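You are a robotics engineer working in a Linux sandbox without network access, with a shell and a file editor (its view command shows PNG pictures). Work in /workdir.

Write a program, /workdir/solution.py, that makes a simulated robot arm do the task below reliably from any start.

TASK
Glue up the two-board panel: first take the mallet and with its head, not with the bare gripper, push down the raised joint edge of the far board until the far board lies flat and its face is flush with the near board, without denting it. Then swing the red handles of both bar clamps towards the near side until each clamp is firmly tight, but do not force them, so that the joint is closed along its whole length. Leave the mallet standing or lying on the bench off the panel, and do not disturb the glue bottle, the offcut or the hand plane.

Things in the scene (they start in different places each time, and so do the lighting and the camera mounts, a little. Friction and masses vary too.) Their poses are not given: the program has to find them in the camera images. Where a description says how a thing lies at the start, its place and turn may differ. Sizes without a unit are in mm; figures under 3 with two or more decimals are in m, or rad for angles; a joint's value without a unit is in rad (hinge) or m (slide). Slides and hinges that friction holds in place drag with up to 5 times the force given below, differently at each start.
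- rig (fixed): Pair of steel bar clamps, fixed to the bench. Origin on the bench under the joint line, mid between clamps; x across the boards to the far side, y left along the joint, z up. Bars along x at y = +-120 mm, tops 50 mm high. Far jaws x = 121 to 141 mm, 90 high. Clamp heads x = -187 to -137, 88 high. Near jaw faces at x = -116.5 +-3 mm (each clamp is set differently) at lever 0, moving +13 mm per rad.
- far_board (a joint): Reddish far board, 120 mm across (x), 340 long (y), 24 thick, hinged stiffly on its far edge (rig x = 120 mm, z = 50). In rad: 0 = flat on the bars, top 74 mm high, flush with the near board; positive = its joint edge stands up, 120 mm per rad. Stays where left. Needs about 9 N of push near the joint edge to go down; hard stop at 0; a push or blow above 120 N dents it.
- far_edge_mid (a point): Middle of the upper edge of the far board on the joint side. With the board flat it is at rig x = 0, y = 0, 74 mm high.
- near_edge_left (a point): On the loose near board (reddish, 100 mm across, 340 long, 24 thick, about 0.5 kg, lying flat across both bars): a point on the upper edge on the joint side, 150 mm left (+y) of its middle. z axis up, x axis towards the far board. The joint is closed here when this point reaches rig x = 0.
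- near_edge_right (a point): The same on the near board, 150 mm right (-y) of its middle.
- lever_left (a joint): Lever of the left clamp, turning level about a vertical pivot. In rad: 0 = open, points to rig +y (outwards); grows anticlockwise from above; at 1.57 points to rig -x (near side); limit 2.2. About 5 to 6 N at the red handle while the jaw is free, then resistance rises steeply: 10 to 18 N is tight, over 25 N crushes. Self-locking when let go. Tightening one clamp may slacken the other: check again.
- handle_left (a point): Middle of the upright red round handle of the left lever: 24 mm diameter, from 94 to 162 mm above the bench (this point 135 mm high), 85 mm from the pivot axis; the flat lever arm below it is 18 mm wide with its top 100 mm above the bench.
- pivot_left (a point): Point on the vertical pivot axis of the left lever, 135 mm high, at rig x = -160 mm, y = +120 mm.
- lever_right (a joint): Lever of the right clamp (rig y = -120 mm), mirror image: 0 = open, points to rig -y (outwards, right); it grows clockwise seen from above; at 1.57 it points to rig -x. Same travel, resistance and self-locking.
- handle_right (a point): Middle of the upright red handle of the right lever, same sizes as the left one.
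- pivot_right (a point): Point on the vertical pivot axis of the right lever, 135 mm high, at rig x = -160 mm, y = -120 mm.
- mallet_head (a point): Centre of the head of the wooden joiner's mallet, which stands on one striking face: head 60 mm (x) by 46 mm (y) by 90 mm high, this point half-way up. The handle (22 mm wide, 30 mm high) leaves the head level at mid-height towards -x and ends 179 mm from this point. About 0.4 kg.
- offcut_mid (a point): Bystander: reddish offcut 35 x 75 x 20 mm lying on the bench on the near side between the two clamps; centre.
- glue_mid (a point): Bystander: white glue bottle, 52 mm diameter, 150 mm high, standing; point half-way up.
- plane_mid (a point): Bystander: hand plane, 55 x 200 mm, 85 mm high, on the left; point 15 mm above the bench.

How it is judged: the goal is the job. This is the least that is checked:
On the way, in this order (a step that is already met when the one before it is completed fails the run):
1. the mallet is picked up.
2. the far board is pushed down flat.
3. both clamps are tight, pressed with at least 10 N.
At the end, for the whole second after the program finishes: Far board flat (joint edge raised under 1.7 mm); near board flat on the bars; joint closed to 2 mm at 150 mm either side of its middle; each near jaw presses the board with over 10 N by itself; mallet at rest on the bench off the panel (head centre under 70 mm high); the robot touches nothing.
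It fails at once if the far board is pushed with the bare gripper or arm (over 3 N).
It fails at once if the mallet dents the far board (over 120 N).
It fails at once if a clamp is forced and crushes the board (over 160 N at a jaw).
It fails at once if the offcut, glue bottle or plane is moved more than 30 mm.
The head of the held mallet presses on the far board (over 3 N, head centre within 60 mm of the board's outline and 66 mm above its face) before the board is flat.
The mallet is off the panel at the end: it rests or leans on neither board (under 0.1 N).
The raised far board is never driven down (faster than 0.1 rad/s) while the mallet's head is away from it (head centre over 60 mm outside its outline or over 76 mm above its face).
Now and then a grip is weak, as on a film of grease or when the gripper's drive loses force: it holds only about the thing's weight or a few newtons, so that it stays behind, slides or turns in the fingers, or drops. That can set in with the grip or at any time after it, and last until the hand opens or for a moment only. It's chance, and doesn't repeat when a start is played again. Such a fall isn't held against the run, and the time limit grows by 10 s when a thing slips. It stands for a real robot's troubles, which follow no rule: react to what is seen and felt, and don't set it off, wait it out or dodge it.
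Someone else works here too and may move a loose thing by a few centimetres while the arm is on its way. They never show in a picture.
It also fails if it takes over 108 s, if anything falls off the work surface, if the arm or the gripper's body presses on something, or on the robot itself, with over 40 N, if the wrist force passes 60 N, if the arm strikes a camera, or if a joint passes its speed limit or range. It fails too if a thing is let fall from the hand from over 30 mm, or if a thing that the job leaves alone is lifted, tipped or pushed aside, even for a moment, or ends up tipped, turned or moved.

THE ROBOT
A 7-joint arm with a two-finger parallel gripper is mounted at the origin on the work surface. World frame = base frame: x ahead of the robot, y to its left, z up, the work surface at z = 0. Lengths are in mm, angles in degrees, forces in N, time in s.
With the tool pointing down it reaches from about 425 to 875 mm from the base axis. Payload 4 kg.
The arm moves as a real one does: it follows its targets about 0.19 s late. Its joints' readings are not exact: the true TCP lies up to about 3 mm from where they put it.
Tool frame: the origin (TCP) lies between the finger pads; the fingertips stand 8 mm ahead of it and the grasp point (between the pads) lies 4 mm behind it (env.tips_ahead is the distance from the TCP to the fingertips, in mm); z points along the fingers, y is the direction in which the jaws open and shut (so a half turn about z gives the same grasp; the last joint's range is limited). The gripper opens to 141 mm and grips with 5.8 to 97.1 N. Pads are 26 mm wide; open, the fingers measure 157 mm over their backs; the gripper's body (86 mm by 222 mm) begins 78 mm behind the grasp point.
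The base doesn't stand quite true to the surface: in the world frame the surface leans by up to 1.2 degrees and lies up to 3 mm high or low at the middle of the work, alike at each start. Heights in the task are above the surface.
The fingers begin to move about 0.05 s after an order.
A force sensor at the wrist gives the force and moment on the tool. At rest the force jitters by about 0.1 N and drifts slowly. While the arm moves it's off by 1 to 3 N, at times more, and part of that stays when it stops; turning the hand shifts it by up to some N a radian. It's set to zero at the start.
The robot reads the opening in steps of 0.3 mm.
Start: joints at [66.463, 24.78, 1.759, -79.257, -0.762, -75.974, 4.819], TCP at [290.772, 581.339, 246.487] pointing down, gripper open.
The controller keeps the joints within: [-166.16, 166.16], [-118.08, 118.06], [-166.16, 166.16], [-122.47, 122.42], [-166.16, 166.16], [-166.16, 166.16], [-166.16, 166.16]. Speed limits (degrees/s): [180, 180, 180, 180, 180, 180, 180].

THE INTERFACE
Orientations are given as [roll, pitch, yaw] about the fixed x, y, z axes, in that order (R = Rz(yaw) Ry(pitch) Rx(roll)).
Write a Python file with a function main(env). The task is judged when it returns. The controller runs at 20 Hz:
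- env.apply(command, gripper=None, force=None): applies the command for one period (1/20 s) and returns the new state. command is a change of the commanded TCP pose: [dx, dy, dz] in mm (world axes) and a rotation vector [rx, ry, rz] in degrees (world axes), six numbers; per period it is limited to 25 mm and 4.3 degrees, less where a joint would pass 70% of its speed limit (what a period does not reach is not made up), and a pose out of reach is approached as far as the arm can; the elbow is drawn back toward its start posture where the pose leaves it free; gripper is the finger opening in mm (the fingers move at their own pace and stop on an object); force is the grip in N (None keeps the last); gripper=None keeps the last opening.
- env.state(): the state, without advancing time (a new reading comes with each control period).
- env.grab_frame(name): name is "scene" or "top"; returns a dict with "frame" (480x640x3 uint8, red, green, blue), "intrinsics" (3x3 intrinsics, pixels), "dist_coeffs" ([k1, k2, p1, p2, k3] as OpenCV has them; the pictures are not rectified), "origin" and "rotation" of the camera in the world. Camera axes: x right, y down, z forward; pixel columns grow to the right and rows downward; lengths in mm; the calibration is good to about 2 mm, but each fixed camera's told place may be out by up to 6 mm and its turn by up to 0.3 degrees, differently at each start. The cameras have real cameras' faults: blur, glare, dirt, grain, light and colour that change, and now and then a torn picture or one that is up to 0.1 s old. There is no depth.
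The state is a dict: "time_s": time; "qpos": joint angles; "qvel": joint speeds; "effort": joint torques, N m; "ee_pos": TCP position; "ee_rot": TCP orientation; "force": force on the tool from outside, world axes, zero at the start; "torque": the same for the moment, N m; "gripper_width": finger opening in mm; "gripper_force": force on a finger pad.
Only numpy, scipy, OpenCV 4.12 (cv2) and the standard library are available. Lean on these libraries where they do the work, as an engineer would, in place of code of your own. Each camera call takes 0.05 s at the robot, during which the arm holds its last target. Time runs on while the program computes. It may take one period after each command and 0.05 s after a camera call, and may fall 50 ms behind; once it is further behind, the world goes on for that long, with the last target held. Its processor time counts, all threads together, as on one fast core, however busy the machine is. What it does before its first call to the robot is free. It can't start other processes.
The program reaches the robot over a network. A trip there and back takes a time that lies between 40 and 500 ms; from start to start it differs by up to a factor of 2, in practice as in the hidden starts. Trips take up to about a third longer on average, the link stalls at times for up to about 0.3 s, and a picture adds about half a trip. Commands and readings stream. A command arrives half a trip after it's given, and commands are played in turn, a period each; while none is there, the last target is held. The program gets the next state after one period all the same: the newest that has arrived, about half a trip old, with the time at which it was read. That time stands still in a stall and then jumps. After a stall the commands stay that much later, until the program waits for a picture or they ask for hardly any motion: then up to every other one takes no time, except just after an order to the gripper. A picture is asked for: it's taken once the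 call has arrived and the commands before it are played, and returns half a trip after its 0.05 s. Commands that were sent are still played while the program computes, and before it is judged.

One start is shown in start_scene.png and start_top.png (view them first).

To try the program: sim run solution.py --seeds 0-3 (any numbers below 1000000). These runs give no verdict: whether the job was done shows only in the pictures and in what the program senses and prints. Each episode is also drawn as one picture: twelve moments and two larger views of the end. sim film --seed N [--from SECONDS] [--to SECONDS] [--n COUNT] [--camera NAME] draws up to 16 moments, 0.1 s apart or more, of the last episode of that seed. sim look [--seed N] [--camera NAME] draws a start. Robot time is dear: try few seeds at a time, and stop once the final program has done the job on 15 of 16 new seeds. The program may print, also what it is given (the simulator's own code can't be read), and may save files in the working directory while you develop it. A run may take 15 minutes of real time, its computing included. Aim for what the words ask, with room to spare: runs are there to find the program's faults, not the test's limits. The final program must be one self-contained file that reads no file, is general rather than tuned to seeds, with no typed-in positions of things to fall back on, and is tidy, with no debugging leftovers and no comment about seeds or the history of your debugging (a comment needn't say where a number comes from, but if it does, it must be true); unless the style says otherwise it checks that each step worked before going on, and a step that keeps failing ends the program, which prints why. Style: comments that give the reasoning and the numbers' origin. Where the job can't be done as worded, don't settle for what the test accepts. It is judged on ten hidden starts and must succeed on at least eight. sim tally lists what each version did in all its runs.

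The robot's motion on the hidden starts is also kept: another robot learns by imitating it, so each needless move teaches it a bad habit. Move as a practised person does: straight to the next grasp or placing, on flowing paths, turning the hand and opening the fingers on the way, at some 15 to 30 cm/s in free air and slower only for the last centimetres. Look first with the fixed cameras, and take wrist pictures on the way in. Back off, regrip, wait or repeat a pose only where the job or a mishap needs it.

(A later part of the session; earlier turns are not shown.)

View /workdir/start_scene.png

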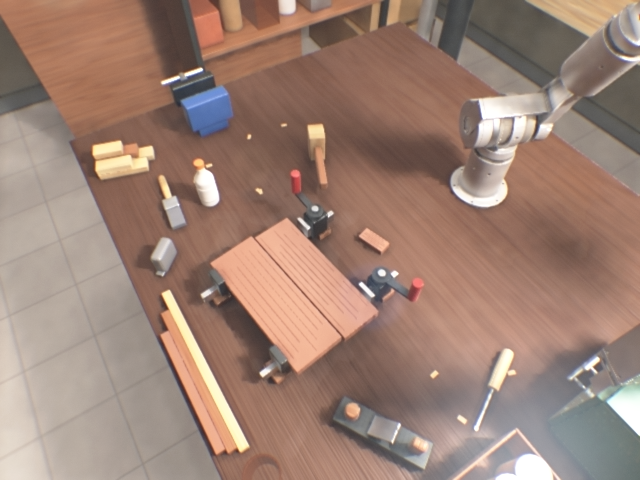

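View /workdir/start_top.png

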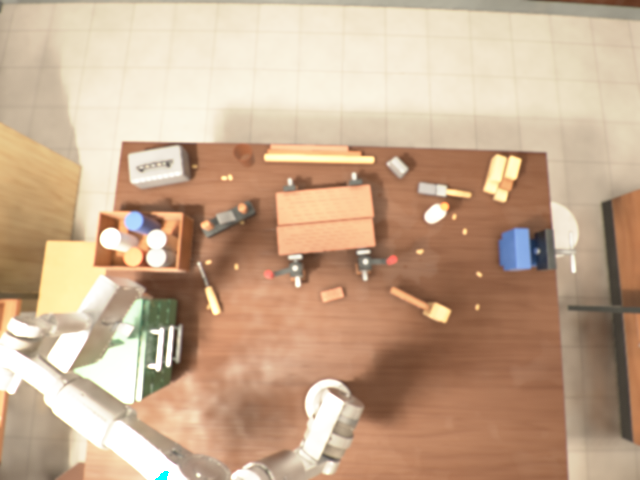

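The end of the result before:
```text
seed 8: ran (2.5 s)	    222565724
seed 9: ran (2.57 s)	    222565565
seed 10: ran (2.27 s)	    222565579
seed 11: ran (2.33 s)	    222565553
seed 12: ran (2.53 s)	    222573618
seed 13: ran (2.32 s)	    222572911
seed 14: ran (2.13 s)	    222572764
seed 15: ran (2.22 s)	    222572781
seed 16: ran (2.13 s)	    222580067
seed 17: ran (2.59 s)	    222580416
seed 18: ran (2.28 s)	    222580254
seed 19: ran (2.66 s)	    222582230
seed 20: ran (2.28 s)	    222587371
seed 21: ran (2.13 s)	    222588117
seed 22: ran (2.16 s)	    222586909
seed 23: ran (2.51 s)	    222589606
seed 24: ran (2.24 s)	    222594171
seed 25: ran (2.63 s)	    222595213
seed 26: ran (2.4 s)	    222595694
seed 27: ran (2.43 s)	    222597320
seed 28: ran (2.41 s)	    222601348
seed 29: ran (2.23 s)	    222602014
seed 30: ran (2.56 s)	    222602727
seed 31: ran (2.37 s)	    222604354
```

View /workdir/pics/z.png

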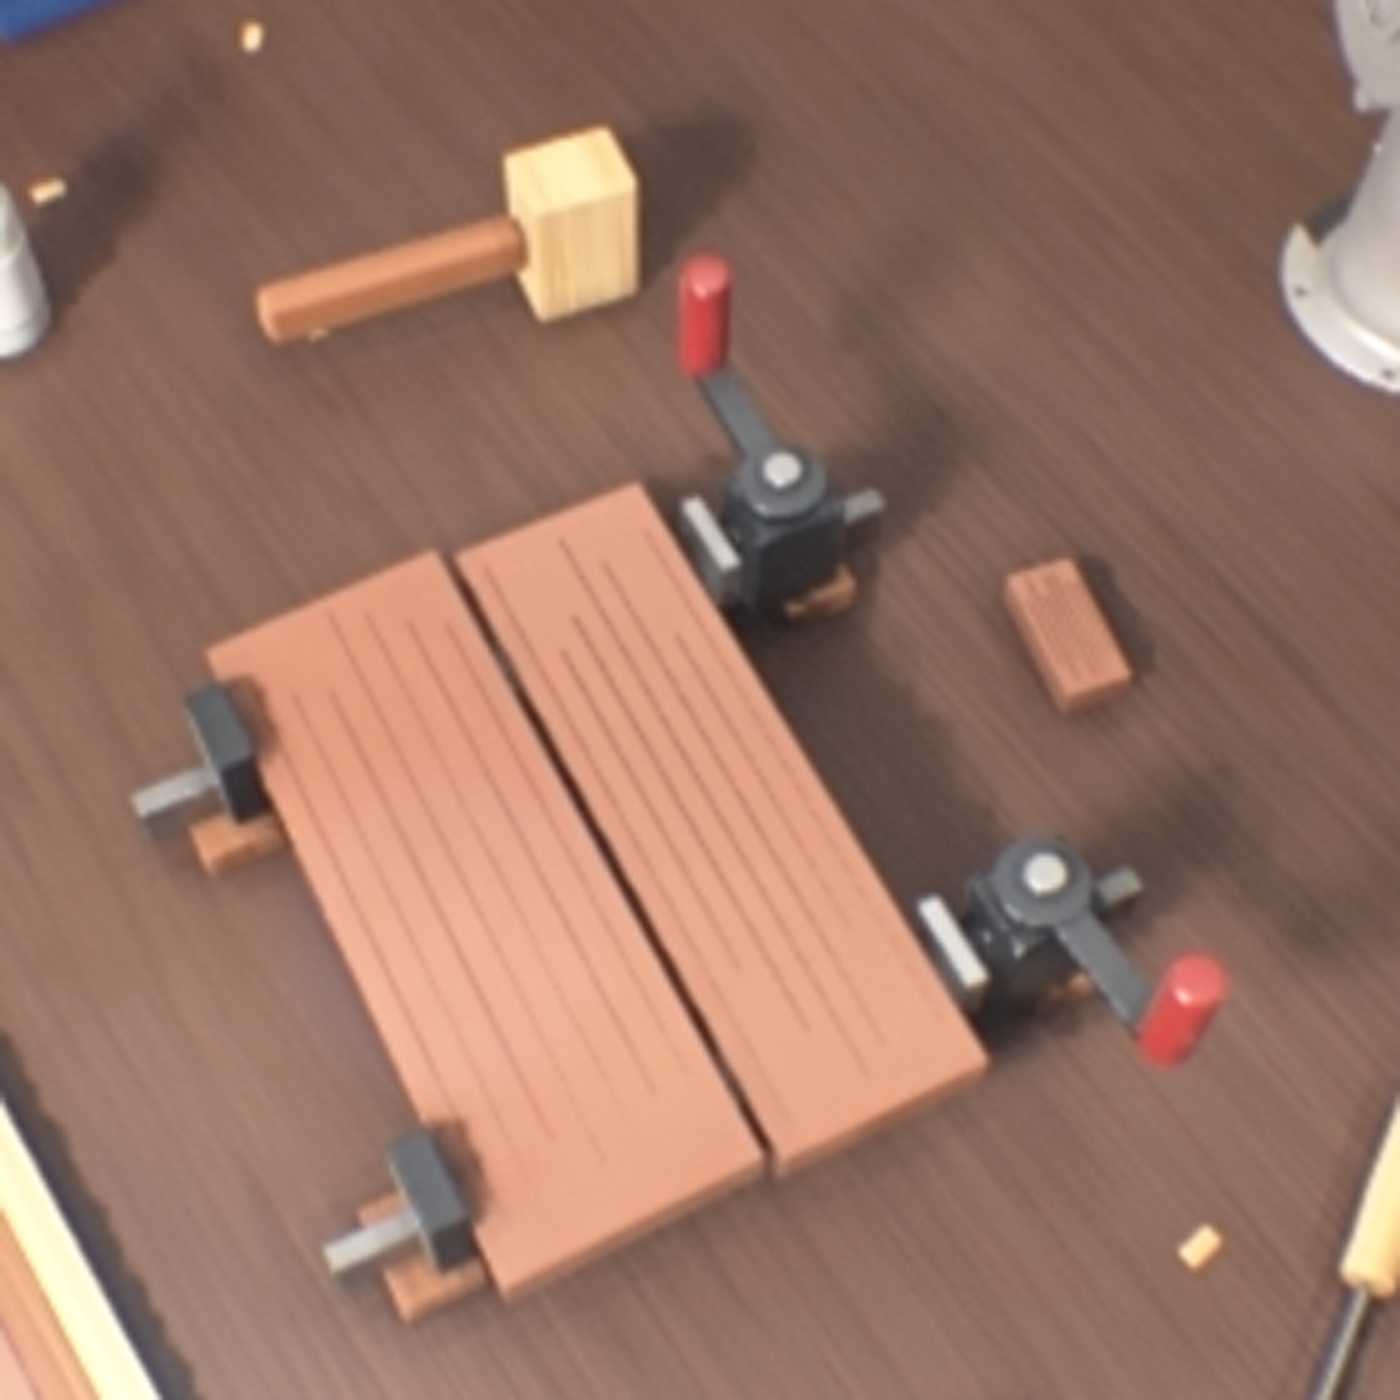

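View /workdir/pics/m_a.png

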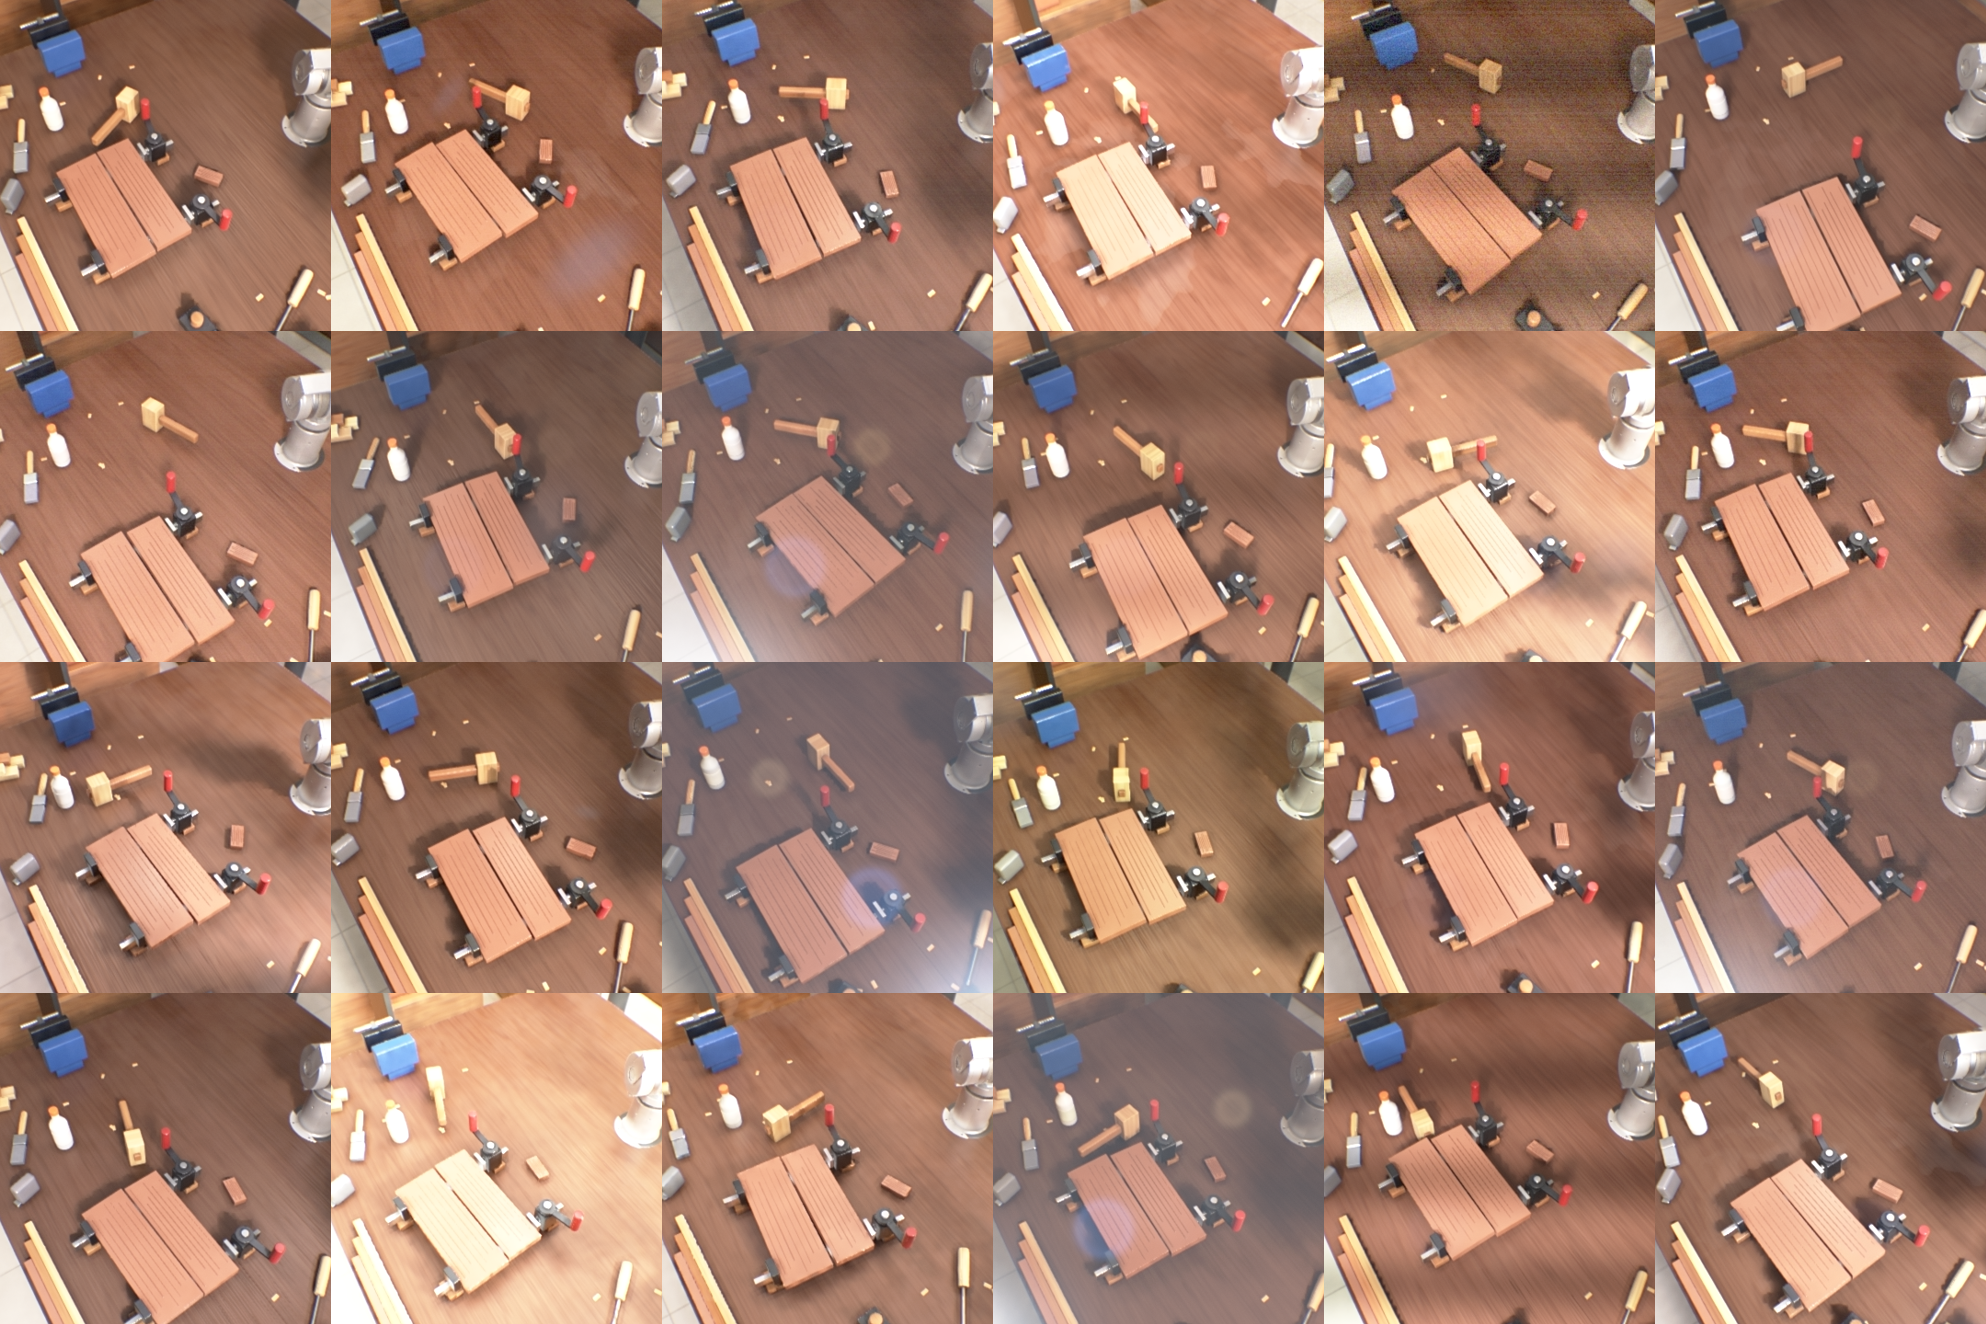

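```bash
cd /workdir; cat > vis.py <<'E'
import cv2
import numpy as np
from scipy.ndimage import map_coordinates, maximum_filter
from scipy.optimize import least_squares
from scipy.spatial.transform import Rotation

cv2.setNumThreads(1)
UP = np.array([0.0, 0.0, 1.0])
LEFT, RIGHT = 1, -1
BENCH_TILT = np.array([0.0, 0.0])
BENCH_Z0 = 0.0

def rot(vector):
    return cv2.Rodrigues(np.asarray(vector, float))[0]

def rpy(degrees):
    return Rotation.from_euler("xyz", degrees, degrees=True).as_matrix()

def bench_z(x, y):
    return BENCH_Z0 + BENCH_TILT[0] * x + BENCH_TILT[1] * y

BENCH_R = rot([BENCH_TILT[1], -BENCH_TILT[0], 0])

class Pose:
    def __init__(self, p, R):
        self.p, self.R = np.array(p, float), R
    def __call__(self, points):
        return np.asarray(points, float) @ self.R.T + self.p
    def __mul__(self, other):
        return Pose(self(other.p), self.R @ other.R)
    def inv(self):
        return Pose(-self.R.T @ self.p, self.R.T)
    @property
    def yaw(self):
        return np.arctan2(self.R[1, 0], self.R[0, 0])

def on_bench(x, y, yaw, height=0.0):
    return Pose([x, y, bench_z(x, y) + height], BENCH_R @ rot([0, 0, yaw]))

def box(xs, ys, zs):
    return np.array([[x, y, z] for x in xs for y in ys for z in zs], float)

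def cylinder(x, y, radius, zs, n=12):
    a = np.arange(n) * 2 * np.pi / n
    return np.array([[x + radius * np.cos(t), y + radius * np.sin(t), z] for t in a for z in zs])

class View:
    def __init__(self, shot, error=np.zeros(6)):
        self.K, self.dist = np.asarray(shot["intrinsics"], float), np.asarray(shot["dist_coeffs"], float)
        self.told = Pose(shot["origin"], rpy(shot["rotation"]))
        self.correct(error)
        self.rgb = shot["frame"]
        r, g, b = cv2.split(cv2.GaussianBlur(shot["frame"].astype(np.float32), (0, 0), 0.9))
        level = cv2.blur(g, (61, 61)) + 8
        self.maps = {"light": g / level, "red": np.minimum(r - g, r - 2 * g + b) / level}

    def correct(self, error):
        self.error = np.array(error)
        self.to_camera = Pose(self.told.p + error[:3], self.told.R @ rot(np.radians(error[3:]))).inv()

    def project(self, points):
        q = self.to_camera(points)
        x, y = q[..., 0] / q[..., 2], q[..., 1] / q[..., 2]
        k1, k2, p1, p2, k3 = self.dist
        r2 = x * x + y * y
        radial = 1 + r2 * (k1 + r2 * (k2 + r2 * k3))
        u = x * radial + 2 * p1 * x * y + p2 * (r2 + 2 * x * x)
        v = y * radial + 2 * p2 * x * y + p1 * (r2 + 2 * y * y)
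        return np.stack([self.K[0, 0] * u + self.K[0, 2], self.K[1, 1] * v + self.K[1, 2]], -1)

    def sample(self, kind, pixels):
        flat = pixels.reshape(-1, pixels.shape[-2], 2).astype(np.float32)
        return cv2.remap(self.maps[kind], flat, None, cv2.INTER_LINEAR,
                         borderMode=cv2.BORDER_REPLICATE).reshape(pixels.shape[:-1])

def outline(view, solids, spacing=4.0):
    """solids: list of vertex arrays; returns weights (points x all vertices), normals, owner"""
    pixels = [view.project(s) for s in solids]
    total = sum(len(s) for s in solids)
    hulls, W, N, own, first = [], [], [], [], 0
    for k, px in enumerate(pixels):
        a = cv2.convexHull(px.astype(np.float32), returnPoints=False).ravel()
        b = np.roll(a, -1)
        d = px[b] - px[a]
        length = np.linalg.norm(d, axis=1) + 1e-9
        n = np.c_[d[:, 1], -d[:, 0]] / length[:, None]
        hulls.append((n, (n * px[a]).sum(1)))
        ends = np.cumsum(length)
        count = max(8, int(ends[-1] / spacing))
        s = (np.arange(count) + 0.5) * ends[-1] / count
        e = np.searchsorted(ends, s)
        t = (ends[e] - s) / length[e]
        w = np.zeros((count, total))
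        w[np.arange(count), first + a[e]] = t
        w[np.arange(count), first + b[e]] = 1 - t
        W.append(w), N.append(n[e]), own.append(np.full(count, k))
        first += len(px)
    W, N, own = np.vstack(W), np.vstack(N), np.concatenate(own)
    probe = W @ np.vstack(pixels) + 1.0 * N
    free = np.ones(len(W), bool)
    for k, (n, c) in enumerate(hulls):
        free &= (own == k) | ((probe @ n.T - c).max(1) > 0)
    return W[free], N[free], own[free]

def contrast(view, kind, pixels, normals):
    step = view.sample(kind, pixels - 1.5 * normals) - view.sample(kind, pixels + 1.5 * normals)
    return np.tanh(step / 0.2)

def find_edges(view, kind, pixels, normals, reach):
    offsets = np.arange(-reach - 1, reach + 1.01, 0.5)
    profile = view.sample(kind, pixels[:, None] + offsets[:, None] * normals[:, None])
    fall = profile[:, :-2] - profile[:, 2:]
    offsets = offsets[1:-1]
    best = (fall * np.exp(-0.5 * (offsets / (1.2 * reach)) ** 2))[:, 1:-1].argmax(1) + 1
    a, b, c = (fall[np.arange(len(fall)), best + i] for i in (-1, 0, 1))
    shift = np.clip(0.5 * (c - a) / np.maximum(2 * b - a - c, 1e-6), -1, 1)
    return offsets[best] + 0.5 * shift, np.clip(b / 0.08, 0, 1)

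def fit(views, model, start, spread, reaches, calibrate=False):
    """model(params) -> list of (kind, weight, [solids])"""
    n = len(start)
    x0 = np.r_[start, np.zeros(6 * len(views) * calibrate)]
    sigma = np.r_[spread, np.tile([3, 3, 3, .15, .15, .15], len(views) * calibrate)]
    x = x0.copy()
    def place(x):
        if calibrate:
            for view, error in zip(views, x[n:].reshape(-1, 6)):
                view.correct(error)
        return model(x[:n])
    for reach in reaches:
        groups = place(x)
        marks = []
        for view in views:
            for g, (kind, weight, solids) in enumerate(groups):
                W, N, _ = outline(view, solids)
                px = view.project(W @ np.vstack(solids))
                offset, trust = find_edges(view, kind, px, N, reach)
                marks.append((view, g, W, N, px + offset[:, None] * N, weight * trust / np.sqrt(1 + (offset / (0.4 * reach)) ** 2)))
        def residual(x):
            corners = [np.vstack(g[2]) for g in place(x)]
            return np.concatenate([w * ((v.project(W @ corners[g]) - seen) * N).sum(1)
                                   for v, g, W, N, seen, w in marks] + [(x - x0) / sigma])
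        r = residual(x)
        J = np.array([(residual(x + d) - r) / 1e-3 for d in np.diag(sigma * 1e-3)]).T
        m = len(r) - len(x)
        def loss(z):
            rho = np.array([z, np.ones_like(z), np.zeros_like(z)])
            rho[:2, :m] = 0.5*np.log1p(z[:m]/.5), 1 / (1 + z[:m]/.5)
            return rho
        x = x + sigma * least_squares(lambda d: r + J @ d, np.zeros(len(x)), lambda d: J, loss=loss, max_nfev=6).x
    place(x)
    return x[:n]

def match(views, groups):
    scores = []
    for view in views:
        for kind, _, solids in groups:
            W, N, own = outline(view, solids)
            c = contrast(view, kind, view.project(W @ np.vstack(solids)), N)
            scores.append(c.mean())
    return np.array(scores)

def blobs(views, kind, height, size, count):
    x, y = np.meshgrid(np.arange(200, 950, 5.0), np.arange(-750, 450, 5.0))
    grid = np.dstack([x, y, bench_z(x, y) + height])
    response = []
    for view in views:
        plan = view.sample(kind, view.project(grid))
        response.append(cv2.GaussianBlur(plan, (0, 0), size / 20) - cv2.GaussianBlur(plan, (0, 0), size / 6))
    response = np.min(response, 0)
    peaks = response == maximum_filter(response, 7)
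    order = np.argsort(-response[peaks])[:count]
    return grid[peaks][order]

def slide(views, groups, span, step):
    d = np.arange(-span, span + 0.1, step)
    shifts = np.array([[a, b, 0] for a in d for b in d])
    score = np.zeros(len(shifts))
    for view in views:
        for kind, _, solids in groups:
            W, N, _ = outline(view, solids, 5.0)
            points = W @ np.vstack(solids)
            centre = points.mean(0)
            moved = view.project(centre + shifts) - view.project(centre)
            score += contrast(view, kind, view.project(points) + moved[:, None], N).mean(1)
    return score.max() / len(views) / len(groups), shifts[score.argmax()]

FAR = box((-120, 0), (-170, 170), (0, 24))
NEAR = box((-50, 50), (-170, 170), (50, 74))
CAP = cylinder(0, 0, 8, (104, 108))
HANDLE = cylinder(0, 0, 12, (100, 162))
BASE = cylinder(0, 0, 72, (0, 8), 24)
def handle_at(side, angle):
    return np.array([-160 - 85 * np.sin(angle), side * (120 + 85 * np.cos(angle)), 0])

def rig_model(q):
    rig = on_bench(*q[:3])
    far = rig * Pose([120, 0, 50], rot([0, q[3], 0]))
    near = rig * Pose([q[4], q[5], 0], rot([0, 0, q[6]]))
    return [("light", 1, [far(FAR), near(NEAR)]),
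            ("light", 1.5, [rig(CAP + [-160, 120 * s, 0]) for s in (LEFT, RIGHT)]),
            ("red", 1.5, [rig(HANDLE + handle_at(s, a)) for s, a in zip((LEFT, RIGHT), q[7:9])])]

def coarse_rig(views):
    reds = blobs(views, "red", 135, 28, 5)
    best = (-9, None)
    for left in reds:
        for right in reds:
            across = (left - right)[:2]
            if not (across[1] > 300 and 370 < np.linalg.norm(across) < 430):
                continue
            for turn in np.radians([-6, -4, -2, 0, 2, 4, 6]):
                yaw = np.arctan2(-across[0], across[1]) + turn
                centre = (left + right) / 2 + rot([0, 0, yaw]) @ [172, 0, 0]
                q = np.array([centre[0], centre[1], yaw, 0.07, -57, 0, 0, 0, 0])
                score, shift = slide(views, rig_model(q)[:2], 20, 4)
                q[:2] += shift[:2]
                for i, side, seen in ((7, LEFT, left), (8, RIGHT, right)):
                    local = on_bench(*q[:3]).inv()(seen)
                    q[i] = np.arctan2(-160 - local[0], side * local[1] - 120)
                if score > best[0]:
                    best = (score, q)
    return best[1]
RIG_SPREAD=[30, 30, .1, .05, 6, 8, .03, .3, .3]

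HEAD = box((-30, 30), (-23, 23), (-45, 45))
SHAFT = box((-179, -30), (-11, 11), (-15, 15))
def mallet_groups(pose):
    return [("light", 1, [pose(HEAD), pose(SHAFT)])]

def find_mallet(views):
    trials = []
    for spot in blobs(views, "light", 55, 70, 8):
        for yaw in np.radians(np.arange(0, 360, 12)):
            score, shift = slide(views, mallet_groups(on_bench(spot[0], spot[1], yaw, 45)), 15, 5)
            trials.append((score, *(spot + shift)[:2], yaw))
    trials.sort(reverse=True)
    out=[]
    for t in trials[:3]:
        model = lambda q: mallet_groups(on_bench(*q, 45))
        q = fit(views, model, t[1:], [20, 20, .3], (4, 3, 2))
        out.append((match(views, model(q)).mean(), tuple(q)))
    return max(out), [round(t[0],2) for t in trials[:30:4]]
E
cat > tv.py <<'E'
import pickle,glob,time
from vis import *
np.set_printoptions(precision=2,suppress=True,linewidth=200)
D=[pickle.load(open(f,'rb')) for f in sorted(glob.glob('data/cap_*.pkl'))]
def draw(v,groups,roi,s):
    x0,y0,x1,y1=roi
    im=cv2.resize(v.rgb[y0:y1,x0:x1],None,fx=s,fy=s,interpolation=cv2.INTER_CUBIC)
    for k,_,so in groups:
        W,N,_=outline(v,so,3)
        for p in v.project(W@np.vstack(so)):
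            cv2.circle(im,tuple(int(round(a)) for a in (p-[x0,y0]+.5)*s-.5),1,(0,255,0),-1)
    return im
if __name__=='__main__':
  ims=[];Q=[]
  for i,d in enumerate(D):
    t=time.time()
    vs=[View(f) for f in d['f'][:2]]
    q0=coarse_rig(vs);t1=time.time()
    qa=[fit([v],rig_model,q0,RIG_SPREAD,(5,3,2,2)) for v in vs];t2=time.time()
    q=fit(vs,rig_model,q0,RIG_SPREAD,(5,3,2,2),True);t3=time.time()
    (ms,m),tr=find_mallet(vs)
    print(i,q,(qa[0]-qa[1])[:3]*[1,1,57],match(vs,rig_model(q)),'M',round(ms,2),np.array(m),np.array([t1-t,t3-t2,time.time()-t3]))
    Q.append((q,m,qa[0]-qa[1]))
    ims.append(draw(vs[0],rig_model(q)+mallet_groups(on_bench(*m,45)),(170,70,480,420),1.6))
  pickle.dump(Q,open('Q.pkl','wb'))
  dd=np.array([x[2] for x in Q]);print(dd.mean(0),dd.std(0))
  for j in range(0,32,8): cv2.imwrite('pics/fit%d.png'%(j//8),np.vstack([np.hstack(ims[j+k:j+k+4]) for k in (0,4)])[...,::-1])
E
OMP_NUM_THREADS=1 python3 tv.py
```

```text
0 [603.93  69.32   0.02   0.05 -53.48  -0.95   0.     0.21   0.05] [-8.87  5.61  0.14] [0.92 1.   0.97 0.83 0.99 0.97] M 0.92 [ 508.36 -352.4     4.61] [0.05 0.04 0.2 ]
1 [609.6   70.37  -0.12   0.02 -55.82   2.92  -0.     0.08   0.  ] [ 4.02 -6.27  0.28] [0.77 1.   0.98 0.69 0.99 0.92] M 0.88 [ 406.91 -266.92    2.96] [0.03 0.04 0.19]
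2 [627.72  74.86   0.03   0.04 -56.15  -0.88  -0.01   0.09   0.19] [-0.41  5.27  0.6 ] [0.92 1.   0.96 0.77 0.99 0.93] M 0.92 [ 449.9  -371.4     1.95] [0.04 0.04 0.19]
3 [626.86  33.47  -0.13   0.06 -56.21   6.28   0.01   0.23   0.25] [-10.07  -1.9    0.55] [0.85 1.   0.98 0.58 0.99 0.93] M 0.95 [ 411.13 -250.46    2.56] [0.03 0.04 0.2 ]
4 [660.96 -17.99  -0.06   0.06 -59.6   -0.08  -0.01   0.09   0.26] [3.53 2.39 0.74] [0.88 1.   0.95 0.54 0.99 0.95] M 0.94 [ 308.49 -321.8     1.94] [0.03 0.04 0.2 ]
5 [632.73 131.47   0.09   0.05 -57.04  -1.26   0.01   0.15   0.2 ] [ 0.03 -0.62  0.84] [0.9  1.   0.99 0.71 0.99 0.87] M 0.95 [ 428.35 -534.41    3.7 ] [0.03 0.04 0.2 ]
6 [624.28 103.25  -0.07   0.03 -56.06   6.08   0.01   0.1    0.22] [-3.3   3.45  0.39] [0.94 1.   0.97 0.83 1.   0.96] M 0.88 [ 453.04 -310.31    2.35] [0.03 0.04 0.21]
7 [622.69  98.34   0.08   0.04 -54.5    4.09  -0.     0.05   0.16] [4.24 2.87 0.36] [0.87 1.   0.83 0.79 1.   0.97] M 0.92 [ 503.6  -302.88    4.53] [0.02 0.04 0.2 ]
Traceback (most recent call last):
  File "/workdir/tv.py", line 19, in <module>
    qa=[fit([v],rig_model,q0,RIG_SPREAD,(5,3,2,2)) for v in vs];t2=time.time()
        ~~~^^^^^^^^^^^^^^^^^^^^^^^^^^^^^^^^^^^^^^^
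  File "/workdir/vis.py", line 121, in fit
    n = len(start)
TypeError: object of type 'NoneType' has no len()
```

```bash
cd /workdir; cat > t2.py <<'E'
from tv import *
for i,d in enumerate(D):
    vs=[View(f) for f in d['f'][:2]]
    b=blobs(vs,'red',135,28,6)
    print(i,b[:,:2].astype(int).tolist(), int(np.linalg.norm(b[0]-b[1])))
d=D[8]
cv2.imwrite('pics/z.png',np.hstack([f['frame'] for f in d['f'][:2]])[...,::-1])
E
python3 t2.py
```

View /workdir/pics/z.png

```text
0 [[445, -135], [430, 280], [500, -545], [480, -605], [635, -600], [825, -515]] 415
1 [[425, -115], [470, 300], [840, -520], [505, -540], [870, -590], [585, -655]] 417
2 [[455, -135], [455, 275], [475, -635], [505, -555], [875, 45], [875, -10]] 410
3 [[480, 265], [420, -145], [470, -625], [470, -600], [630, -615], [815, -525]] 414
4 [[470, -205], [510, 200], [500, -550], [870, 135], [465, -635], [870, 5]] 406
5 [[475, -85], [445, 325], [460, -625], [510, -545], [880, -605], [585, -670]] 411
6 [[430, -85], [475, 325], [470, -635], [805, -520], [630, -610], [475, -565]] 412
7 [[465, -120], [435, 285], [820, -500], [480, -640], [570, -465], [495, -235]] 406
8 [[460, -225], [875, -600], [505, -550], [810, -520], [835, -530], [470, 180]] 559
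9 [[475, -265], [440, 135], [535, -490], [475, -625], [825, -520], [485, -550]] 401
10 [[470, -195], [515, 215], [505, -545], [805, -520], [470, -630], [635, -610]] 412
11 [[495, 180], [440, -230], [475, -635], [490, -560], [885, 15], [880, -15]] 413
12 [[500, -195], [445, 215], [670, -355], [470, -635], [490, -550], [875, 20]] 413
13 [[430, -25], [485, 385], [655, -435], [470, -620], [480, -560], [805, -515]] 413
14 [[475, -60], [520, 355], [635, -625], [485, -560], [475, -630], [470, -600]] 417
15 [[395, -195], [440, 220], [825, -525], [710, -375], [870, -535], [470, -625]] 417
16 [[385, 220], [430, -195], [640, -435], [820, -525], [490, -560], [455, -145]] 417
17 [[485, 330], [440, -75], [485, -555], [475, -615], [800, -510], [670, -390]] 407
18 [[445, -160], [455, 250], [515, -540], [875, -605], [880, 125], [880, 30]] 410
19 [[450, -210], [510, 195], [475, -605], [635, -615], [490, -550], [665, -390]] 409
20 [[430, -195], [415, 215], [470, -625], [625, -610], [480, -680], [710, -385]] 410
21 [[430, -120], [460, 295], [475, -625], [505, -555], [635, -630], [815, -525]] 416
22 [[485, -100], [510, 310], [815, -520], [695, -435], [495, -550], [475, -620]] 410
23 [[445, -225], [480, 185], [470, -620], [495, -555], [630, -620], [805, -525]] 411
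24 [[435, 240], [420, -170], [500, -540], [870, -15], [870, 215], [875, 150]] 410
25 [[455, -175], [410, 230], [490, -550], [810, -510], [655, -395], [680, -390]] 407
26 [[485, -115], [455, 300], [505, -545], [870, 10], [870, 55], [875, -590]] 416
27 [[455, 210], [510, -195], [520, -485], [510, -550], [480, -630], [640, -640]] 408
28 [[425, -145], [475, 265], [470, -620], [885, 330], [650, -375], [870, -25]] 413
29 [[460, 190], [440, -225], [635, -445], [835, -530], [500, -550], [480, -620]] 415
30 [[425, -260], [415, 150], [470, -630], [495, -550], [870, 220], [660, -380]] 410
31 [[460, -120], [460, 285], [640, -605], [505, -540], [475, -625], [785, -445]] 405
```

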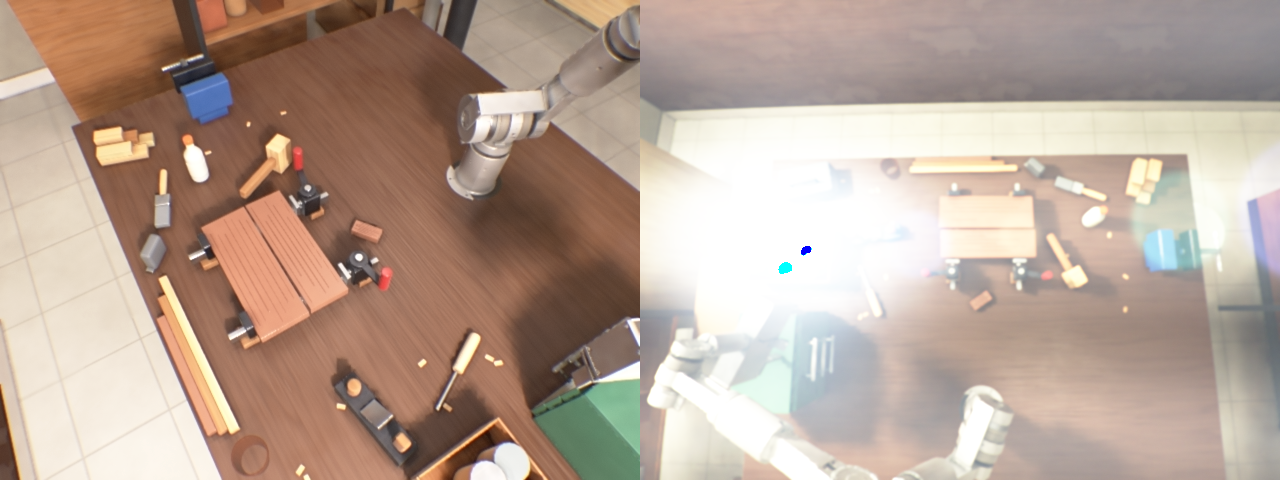

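```bash
cd /workdir; sed -i 's/    response = np.min(response, 0)/    response = np.min(response, 0) + np.mean(response, 0)/; s/blobs(views, "red", 135, 28, 5)/blobs(views, "red", 135, 28, 10)/; s/370 < np.linalg.norm(across) < 430/380 < np.linalg.norm(across) < 435/' vis.py; OMP_NUM_THREADS=1 python3 tv.py
```

View /workdir/pics/fit1.png

```text
0 [603.85  69.24   0.01   0.05 -53.48  -0.94   0.     0.21   0.05] [-8.86  5.62  0.15] [0.92 1.   0.97 0.83 0.99 0.98] M 0.92 [ 508.22 -352.41    4.61] [0.06 0.04 0.2 ]
1 [609.6   70.37  -0.12   0.02 -55.82   2.92  -0.     0.08   0.  ] [ 4.02 -6.27  0.28] [0.77 1.   0.98 0.69 0.99 0.92] M 0.88 [ 406.91 -266.92    2.96] [0.07 0.04 0.19]
2 [627.72  74.86   0.03   0.04 -56.15  -0.88  -0.01   0.09   0.19] [-0.41  5.27  0.6 ] [0.92 1.   0.96 0.77 0.99 0.93] M 0.92 [ 449.9  -371.4     1.95] [0.04 0.04 0.2 ]
3 [626.77  33.41  -0.13   0.06 -56.85   6.21   0.     0.23   0.25] [-10.    -2.07   0.54] [0.78 1.   0.98 0.53 0.99 0.92] M 0.95 [ 410.8  -250.65    2.56] [0.04 0.04 0.2 ]
4 [660.99 -18.06  -0.06   0.06 -59.63  -0.06  -0.01   0.09   0.26] [3.51 2.38 0.75] [0.88 1.   0.95 0.54 0.99 0.95] M 0.94 [ 308.43 -321.96    1.94] [0.04 0.05 0.2 ]
5 [632.73 131.47   0.09   0.05 -57.04  -1.26   0.01   0.15   0.2 ] [ 0.03 -0.62  0.84] [0.9  1.   0.99 0.71 0.99 0.87] M 0.95 [ 428.35 -534.41    3.7 ] [0.03 0.04 0.21]
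6 [624.28 103.25  -0.07   0.03 -56.06   6.08   0.01   0.1    0.22] [-3.3   3.45  0.39] [0.94 1.   0.97 0.83 1.   0.96] M 0.88 [ 453.04 -310.31    2.35] [0.06 0.05 0.21]
7 [622.62  98.38   0.08   0.03 -54.58   4.    -0.     0.05   0.16] [5.12 2.81 0.32] [0.87 1.   0.83 0.79 1.   0.97] M 0.92 [ 503.42 -302.98    4.53] [0.04 0.04 0.19]
8 [640.4  -26.83  -0.01   0.04 -54.92  -6.42   0.     0.1    0.21] [ 2.05 -0.34 -0.33] [0.93 1.   0.99 0.53 0.77 0.54] M 0.93 [ 460.78 -345.58    3.65] [0.04 0.04 0.2 ]
9 [625.35 -53.61   0.08   0.06 -53.7    7.34   0.01   0.15   0.13] [-9.52  1.45  0.49] [0.94 1.   0.99 0.79 0.98 0.63] M 0.91 [ 334.25 -260.5     2.08] [0.04 0.04 0.2 ]
10 [662.07  -2.87  -0.09   0.08 -58.74  -5.93   0.     0.07   0.15] [2.64 5.71 0.31] [0.94 1.   0.97 0.64 0.99 0.92] M 0.94 [ 368.45 -295.11    2.58] [0.06 0.04 0.2 ]
11 [629.24 -46.76  -0.11   0.05 -54.7   -2.59   0.01   0.02   0.11] [3.63 1.84 0.34] [0.91 0.99 0.83 0.86 1.   0.99] M 0.84 [ 399.47 -405.56    4.68] [0.04 0.04 0.2 ]
12 [647.37  32.24   0.13   0.04 -53.29  -7.45   0.01   0.17   0.23] [ 1.38 -0.24  0.23] [0.91 1.   0.99 0.73 0.99 0.96] M 0.92 [ 337.34 -380.26    2.06] [0.07 0.04 0.2 ]
13 [622.31 156.71  -0.12   0.04 -55.07  -6.34  -0.     0.08   0.13] [-0.88 -2.65 -0.1 ] [0.88 1.   0.99 0.73 1.   0.94] M 0.97 [ 408.56 -397.45    0.02] [0.03 0.04 0.2 ]
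14 [658.03 132.15  -0.06   0.06 -57.66   6.8   -0.02  -0.01   0.14] [-7.11 -1.76  0.35] [0.84 1.   0.97 0.57 0.99 0.85] M 0.9 [ 312.92 -382.35    4.97] [0.05 0.04 0.2 ]
15 [593.59  -5.77  -0.1    0.06 -54.17  -7.44  -0.01   0.16   0.22] [-1.23 -1.84  0.3 ] [0.83 1.   1.   0.69 1.   0.99] M 0.88 [ 374.94 -284.58    1.62] [0.04 0.04 0.2 ]
16 [577.36  29.17   0.09   0.04 -52.26  -2.8    0.01   0.13   0.  ] [ 2.    9.18 -0.24] [0.75 0.99 0.96 0.8  1.   0.95] M 0.88 [ 372.9  -300.57    2.32] [0.05 0.04 0.2 ]
17 [628.26 111.69  -0.11   0.03 -52.91   1.36  -0.     0.05   0.13] [2.02 1.22 0.53] [0.91 1.   0.98 0.72 0.74 0.61] M 0.89 [ 433.68 -206.79    1.74] [0.07 0.04 0.2 ]
18 [613.49  39.82  -0.03   0.05 -57.36  -2.03  -0.     0.08   0.04] [ 9.73 -4.58  0.4 ] [0.89 0.97 0.89 0.65 0.99 0.96] M 0.78 [ 511.22 -276.19    6.01] [0.05 0.04 0.2 ]
19 [651.5  -31.19  -0.11   0.05 -58.08   3.56  -0.     0.11   0.24] [-6.37 -2.58  0.17] [0.82 1.   0.97 0.56 0.99 0.92] M 0.89 [ 426.12 -312.7     2.37] [0.05 0.04 0.19]
20 [596.22  12.74   0.04   0.04 -55.16   8.05   0.01   0.2    0.12] [-6.44  6.26  0.39] [0.81 1.   0.94 0.77 0.87 0.86] M 0.9 [ 590.88 -347.21   -0.03] [0.04 0.04 0.2 ]
21 [606.77  73.66  -0.08   0.07 -56.12   6.25  -0.01   0.03   0.02] [0.37 1.09 0.09] [0.91 1.   0.98 0.68 1.   0.94] M 0.94 [ 419.63 -281.87    2.75] [0.03 0.04 0.2 ]
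22 [665.45 100.16  -0.04   0.06 -54.48  -1.39   0.01  -0.     0.09] [-5.44 -5.65  0.23] [0.83 0.98 0.76 0.85 0.99 0.89] M 0.83 [ 373.27 -311.36    4.72] [0.07 0.04 0.2 ]
23 [632.83 -40.73  -0.1    0.07 -56.2    5.32  -0.02   0.19   0.07] [-2.61  7.85  0.33] [0.84 1.   0.97 0.71 1.   0.98] M 0.88 [ 479.26 -312.33    1.07] [0.04 0.04 0.2 ]
24 [587.66  24.35  -0.04   0.05 -53.83  -4.73  -0.01   0.05   0.06] [ 2.66 -4.95  0.19] [0.95 1.   0.99 0.86 1.   0.99] M 0.96 [ 400.62 -384.56    4.47] [0.03 0.04 0.2 ]
25 [598.45  35.99   0.07   0.02 -55.44  -5.91  -0.01   0.17   0.01] [-1.77 -3.28 -0.15] [0.8  1.   0.98 0.76 0.99 0.91] M 0.87 [ 351.94 -254.33    1.99] [0.03 0.04 0.19]
26 [640.04 104.68   0.06   0.04 -53.52   0.88  -0.01   0.15   0.05] [4.72 6.79 0.76] [0.94 1.   0.97 0.8  0.99 0.87] M 0.97 [ 543.72 -185.87    1.26] [0.07 0.04 0.19]
27 [645.8   16.54   0.1    0.03 -56.35  -6.17  -0.01   0.17   0.  ] [-0.76  7.46  0.02] [0.85 0.93 0.76 0.72 1.   0.97] M 0.9 [ 490.76 -485.37    4.37] [0.04 0.04 0.2 ]
28 [617.98  40.82  -0.12   0.06 -58.99  -2.97   0.01   0.11   0.07] [0.41 1.75 0.03] [0.81 1.   0.94 0.65 1.   0.93] M 0.82 [ 534.7  -263.68    0.16] [0.06 0.04 0.2 ]
29 [622.59 -20.1   -0.03   0.04 -53.55   6.63  -0.01   0.06   0.16] [ 3.02 -3.25 -0.07] [0.8  1.   0.95 0.8  1.   0.99] M 0.92 [ 498.   -287.21    3.32] [0.08 0.04 0.2 ]
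30 [598.68 -48.56   0.03   0.05 -54.27   6.01  -0.02   0.19   0.22] [ 2.26  1.97 -0.2 ] [0.84 1.   1.   0.72 1.   0.98] M 0.85 [ 588.04 -282.4     1.49] [0.06 0.04 0.2 ]
31 [631.    83.07   0.04   0.04 -53.98  -0.65   0.01   0.15   0.24] [-9.29 -2.87  0.77] [0.96 1.   0.97 0.82 0.99 0.93] M 0.88 [ 452.5  -386.37    1.65] [0.07 0.04 0.2 ]
[-0.76  0.91  0.   -0.07  1.93 -0.01 -0.   -0.02  0.02] [4.84 4.2  0.01 0.04 2.89 2.25 0.01 0.02 0.03]
```

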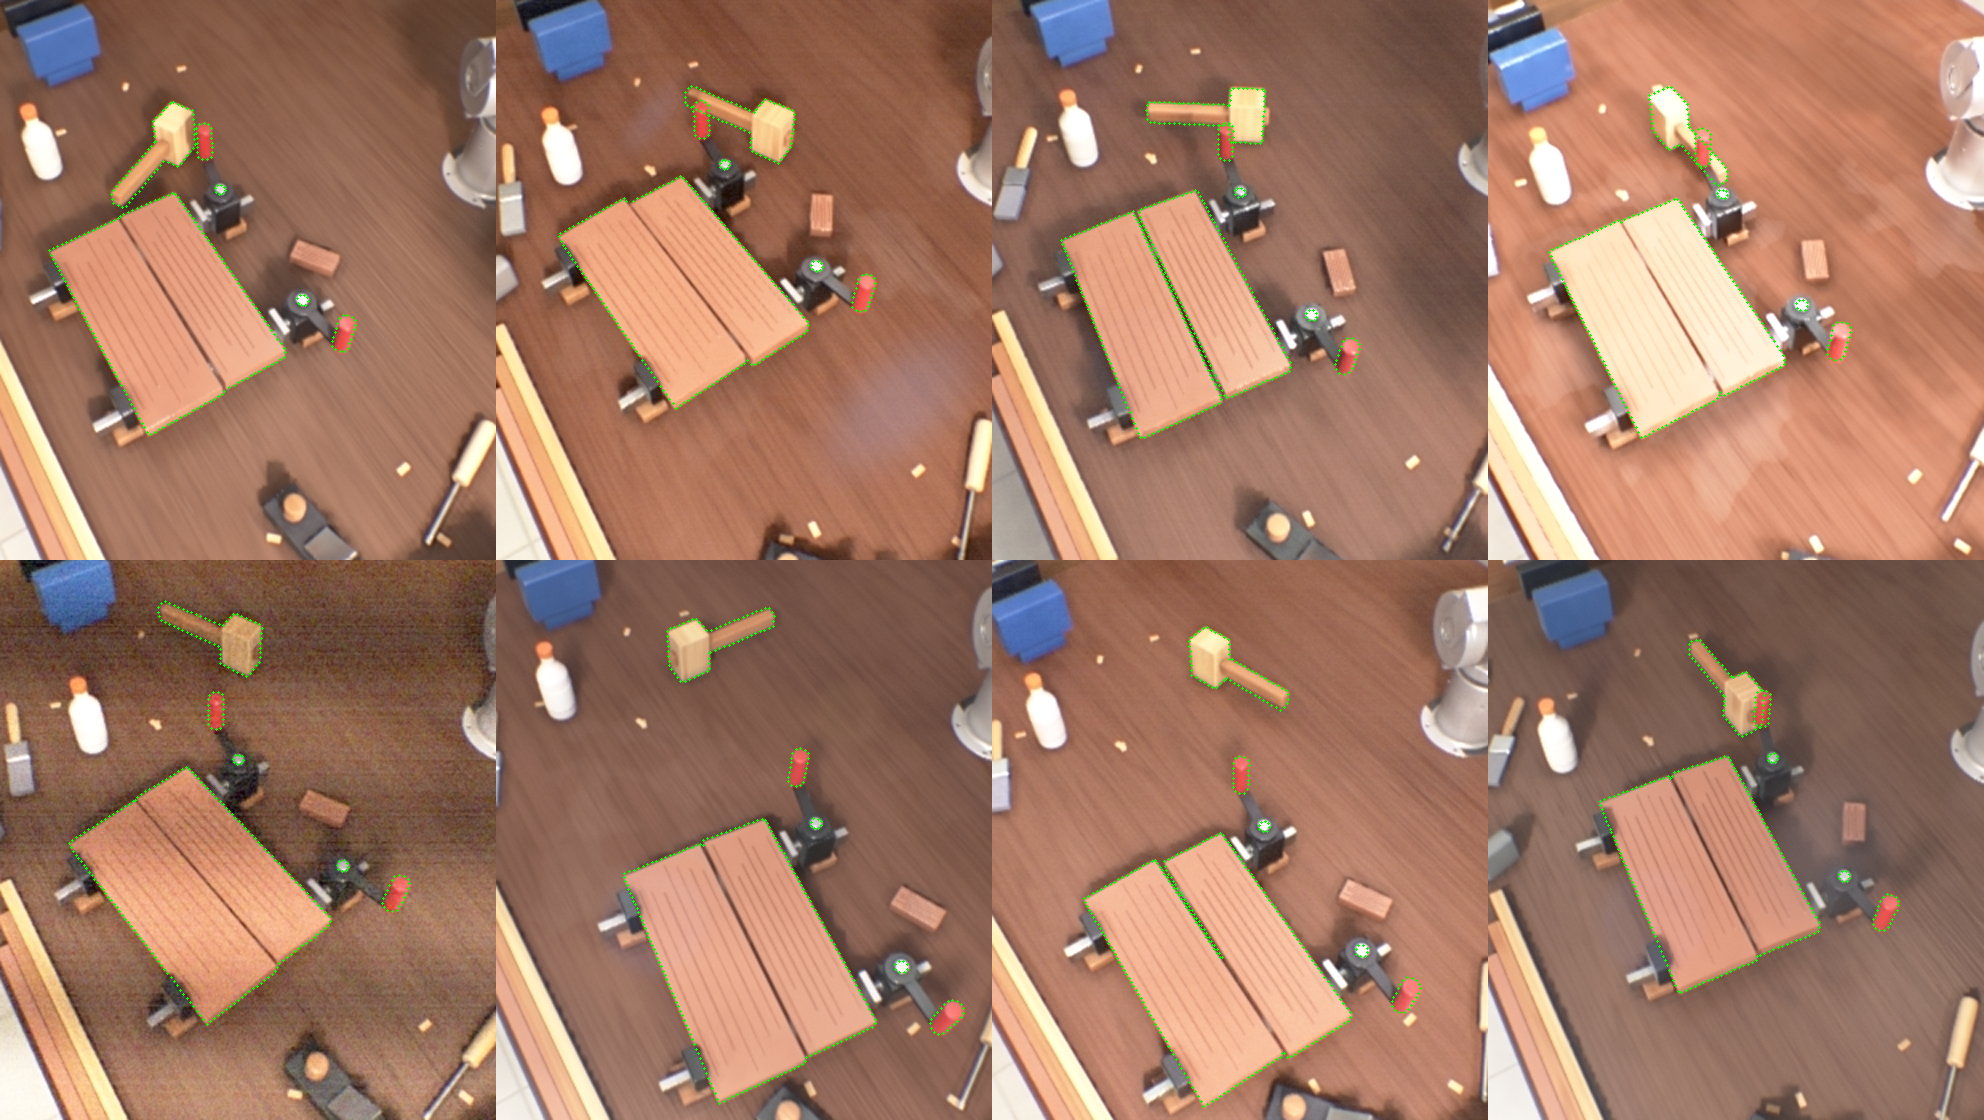

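```bash
cd /workdir; cat > exp_body.py <<'E'

import pickle, time
DOWN=np.diag([1.,-1,-1])
def main(env):
    log=[]; ph=['']
    vs=[View(env.grab_frame(n)) for n in ('scene','top')]
    q=fit(vs,rig_model,coarse_rig(vs),RIG_SPREAD,(5,3,2,2),True)
    (ms,m),_=find_mallet(vs)
    print(q,m)
    rig=on_bench(*q[:3])
    s=env.state(); cmd=Pose(s['ee_pos'],rpy(s['ee_rot']))
    def step(P,g=None,f=None):
        nonlocal cmd,s
        s=env.apply(np.r_[P.p-cmd.p,np.degrees(Rotation.from_matrix(P.R@cmd.R.T).as_rotvec())],g,f)
        cmd=P; log.append(dict(s,cmd=P.p,cmdR=P.R,ph=ph[0]))
    def hold(n,g=None,f=None):
        for i in range(n): step(cmd,g,f)
    def go(p,R,T,g=None):
        a=cmd; w=Rotation.from_matrix(R@a.R.T).as_rotvec(); n=int(T*20)
        for i in range(1,n+1):
            u=(1-np.cos(np.pi*i/n))/2
            step(Pose(a.p+(np.array(p)-a.p)*u,rot(w*u)@a.R),g)
    def H(yaw,p=None,t=0):
        R=rot([0,0,yaw])@DOWN
        if t:
            az=np.arctan2(p[1],p[0]); R=rot(np.radians(t)*np.array([-np.sin(az),np.cos(az),0]))@R
        return R
    yaw=(m[2]+0.3+np.pi/2)%np.pi-np.pi/2-0.3
    ph[0]='go'; hold(5)
    go([560,100,260],H(0.4),2.5,85); go([m[0],m[1],220],H(yaw),2.5); hold(10)
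    pics=[env.grab_frame(n) for n in ('scene','top')]
    go([m[0],m[1],70],H(yaw),1.5); hold(10)
    pics+=[env.grab_frame(n) for n in ('scene','top')]
    ph[0]='close'; hold(25,0,90)
    ph[0]='lift'; go([m[0],m[1],250],H(yaw),1.2); hold(10)
    ph[0]='carry'; P=rig([32,0,0]); go([P[0],P[1],250],H(yaw),2); go([P[0],P[1],165],H(yaw),1); hold(15)
    ph[0]='push'; f0=s['force'].copy()
    while s['force'][2]-f0[2]<42 and cmd.p[2]>120: step(Pose(cmd.p-[0,0,.25],cmd.R))
    hold(10)
    ph[0]='back'; go([P[0],P[1],250],H(yaw),1.2); go([m[0],m[1],250],H(yaw),2); go([m[0],m[1],82],H(yaw),1.3); hold(10)
    ph[0]='down'; f0=s['force'].copy()
    while s['force'][2]-f0[2]<10 and cmd.p[2]>55: step(Pose(cmd.p-[0,0,.3],cmd.R))
    hold(5); hold(15,85)
    ph[0]='up'; go([m[0],m[1],220],H(yaw),1.2)
    def lev(side,a,z=142):
        p=rig(handle_at(side,a)+[0,0,z])
        return Pose(p,H(q[2]+side*(a-np.pi/2),p,np.clip((440-np.hypot(*p[:2]))/5,1e-6,30)))
    for side,a in ((RIGHT,q[8]),(LEFT,q[7])):
        ph[0]='to%d'%side
        P=lev(side,a,200); go(P.p,P.R,2.2,50); P=lev(side,a); go(P.p,P.R,1); hold(10)
        pics+=[env.grab_frame(n) for n in ('scene','top')]
        ph[0]='lev%d'%side; f0=s['force'].copy(); hold(12,30,90)
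        while a<1.9:
            a+=(1.5 if a<.9 else .3)/85; step(lev(side,a))
            t=rig.R@[-np.cos(a),-side*np.sin(a),0]; log[-1].update(a=a,t=t,F=-(s['force']-f0)@t)
            if a<.95: base=log[-1]['F']
            if log[-1]['F']>min(base+9,42): break
        hold(10)
        pics+=[env.grab_frame(n) for n in ('scene','top')]
        hold(10,50); P=lev(side,a,200); go(P.p,P.R,.8)
    pickle.dump((q,m,log,pics),open('data/exp_%d.pkl'%q[0],'wb'))
E
cat vis.py exp_body.py > exp.py; sim run exp.py --seeds 2-3; ls data/exp* pics
```

```text
seed 2: stopped at 39.31 s: the arm or the gripper's body pressed on something with over 40 N (arm upper2 on near_board_c0) (39.31 s, 0.23 s of it while the program computed)
  peaks (forces smoothed over 0.04 s; joint_speed as a share of its limit): {'wrist_N': 47.65, 'joint_speed': 0.68}; upsets: ['mallet was moved 19 mm at 7.5 s']
  printed:
    [ 6.03845493e+02  6.92417238e+01  1.48671061e-02  4.69233349e-02
     -5.34793530e+01 -9.35947537e-01  2.34546622e-03  2.09376516e-01
      5.00262123e-02] (np.float64(508.2207124401993), np.float64(-352.40866022156075), np.float64(4.612587388425043))
seed 3: ran (70.06 s, 0.23 s of it while the program computed)
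  peaks (forces smoothed over 0.04 s; joint_speed as a share of its limit): {'wrist_N': 46.05, 'joint_speed': 0.54}; upsets: ['mallet was moved 25 mm at 5.1 s']
  printed:
    [ 6.27717792e+02  7.48645507e+01  2.55136899e-02  3.75788713e-02
     -5.61496108e+01 -8.80515572e-01 -9.00840202e-03  9.03596493e-02
      1.85478573e-01] (np.float64(449.8957751385852), np.float64(-371.4014787732981), np.float64(1.9524449516044715))
seed 2 drawn, picture: /workdir/pics/film_34_2.png
seed 3 drawn, picture: /workdir/pics/film_34_3.png
2 run
data/exp_627.pkl

pics:
film_34_2.png
film_34_3.png
fit0.png
fit1.png
fit2.png
fit3.png
look_1.png
look_2.png
m_a.png
m_b.png
z.png
```

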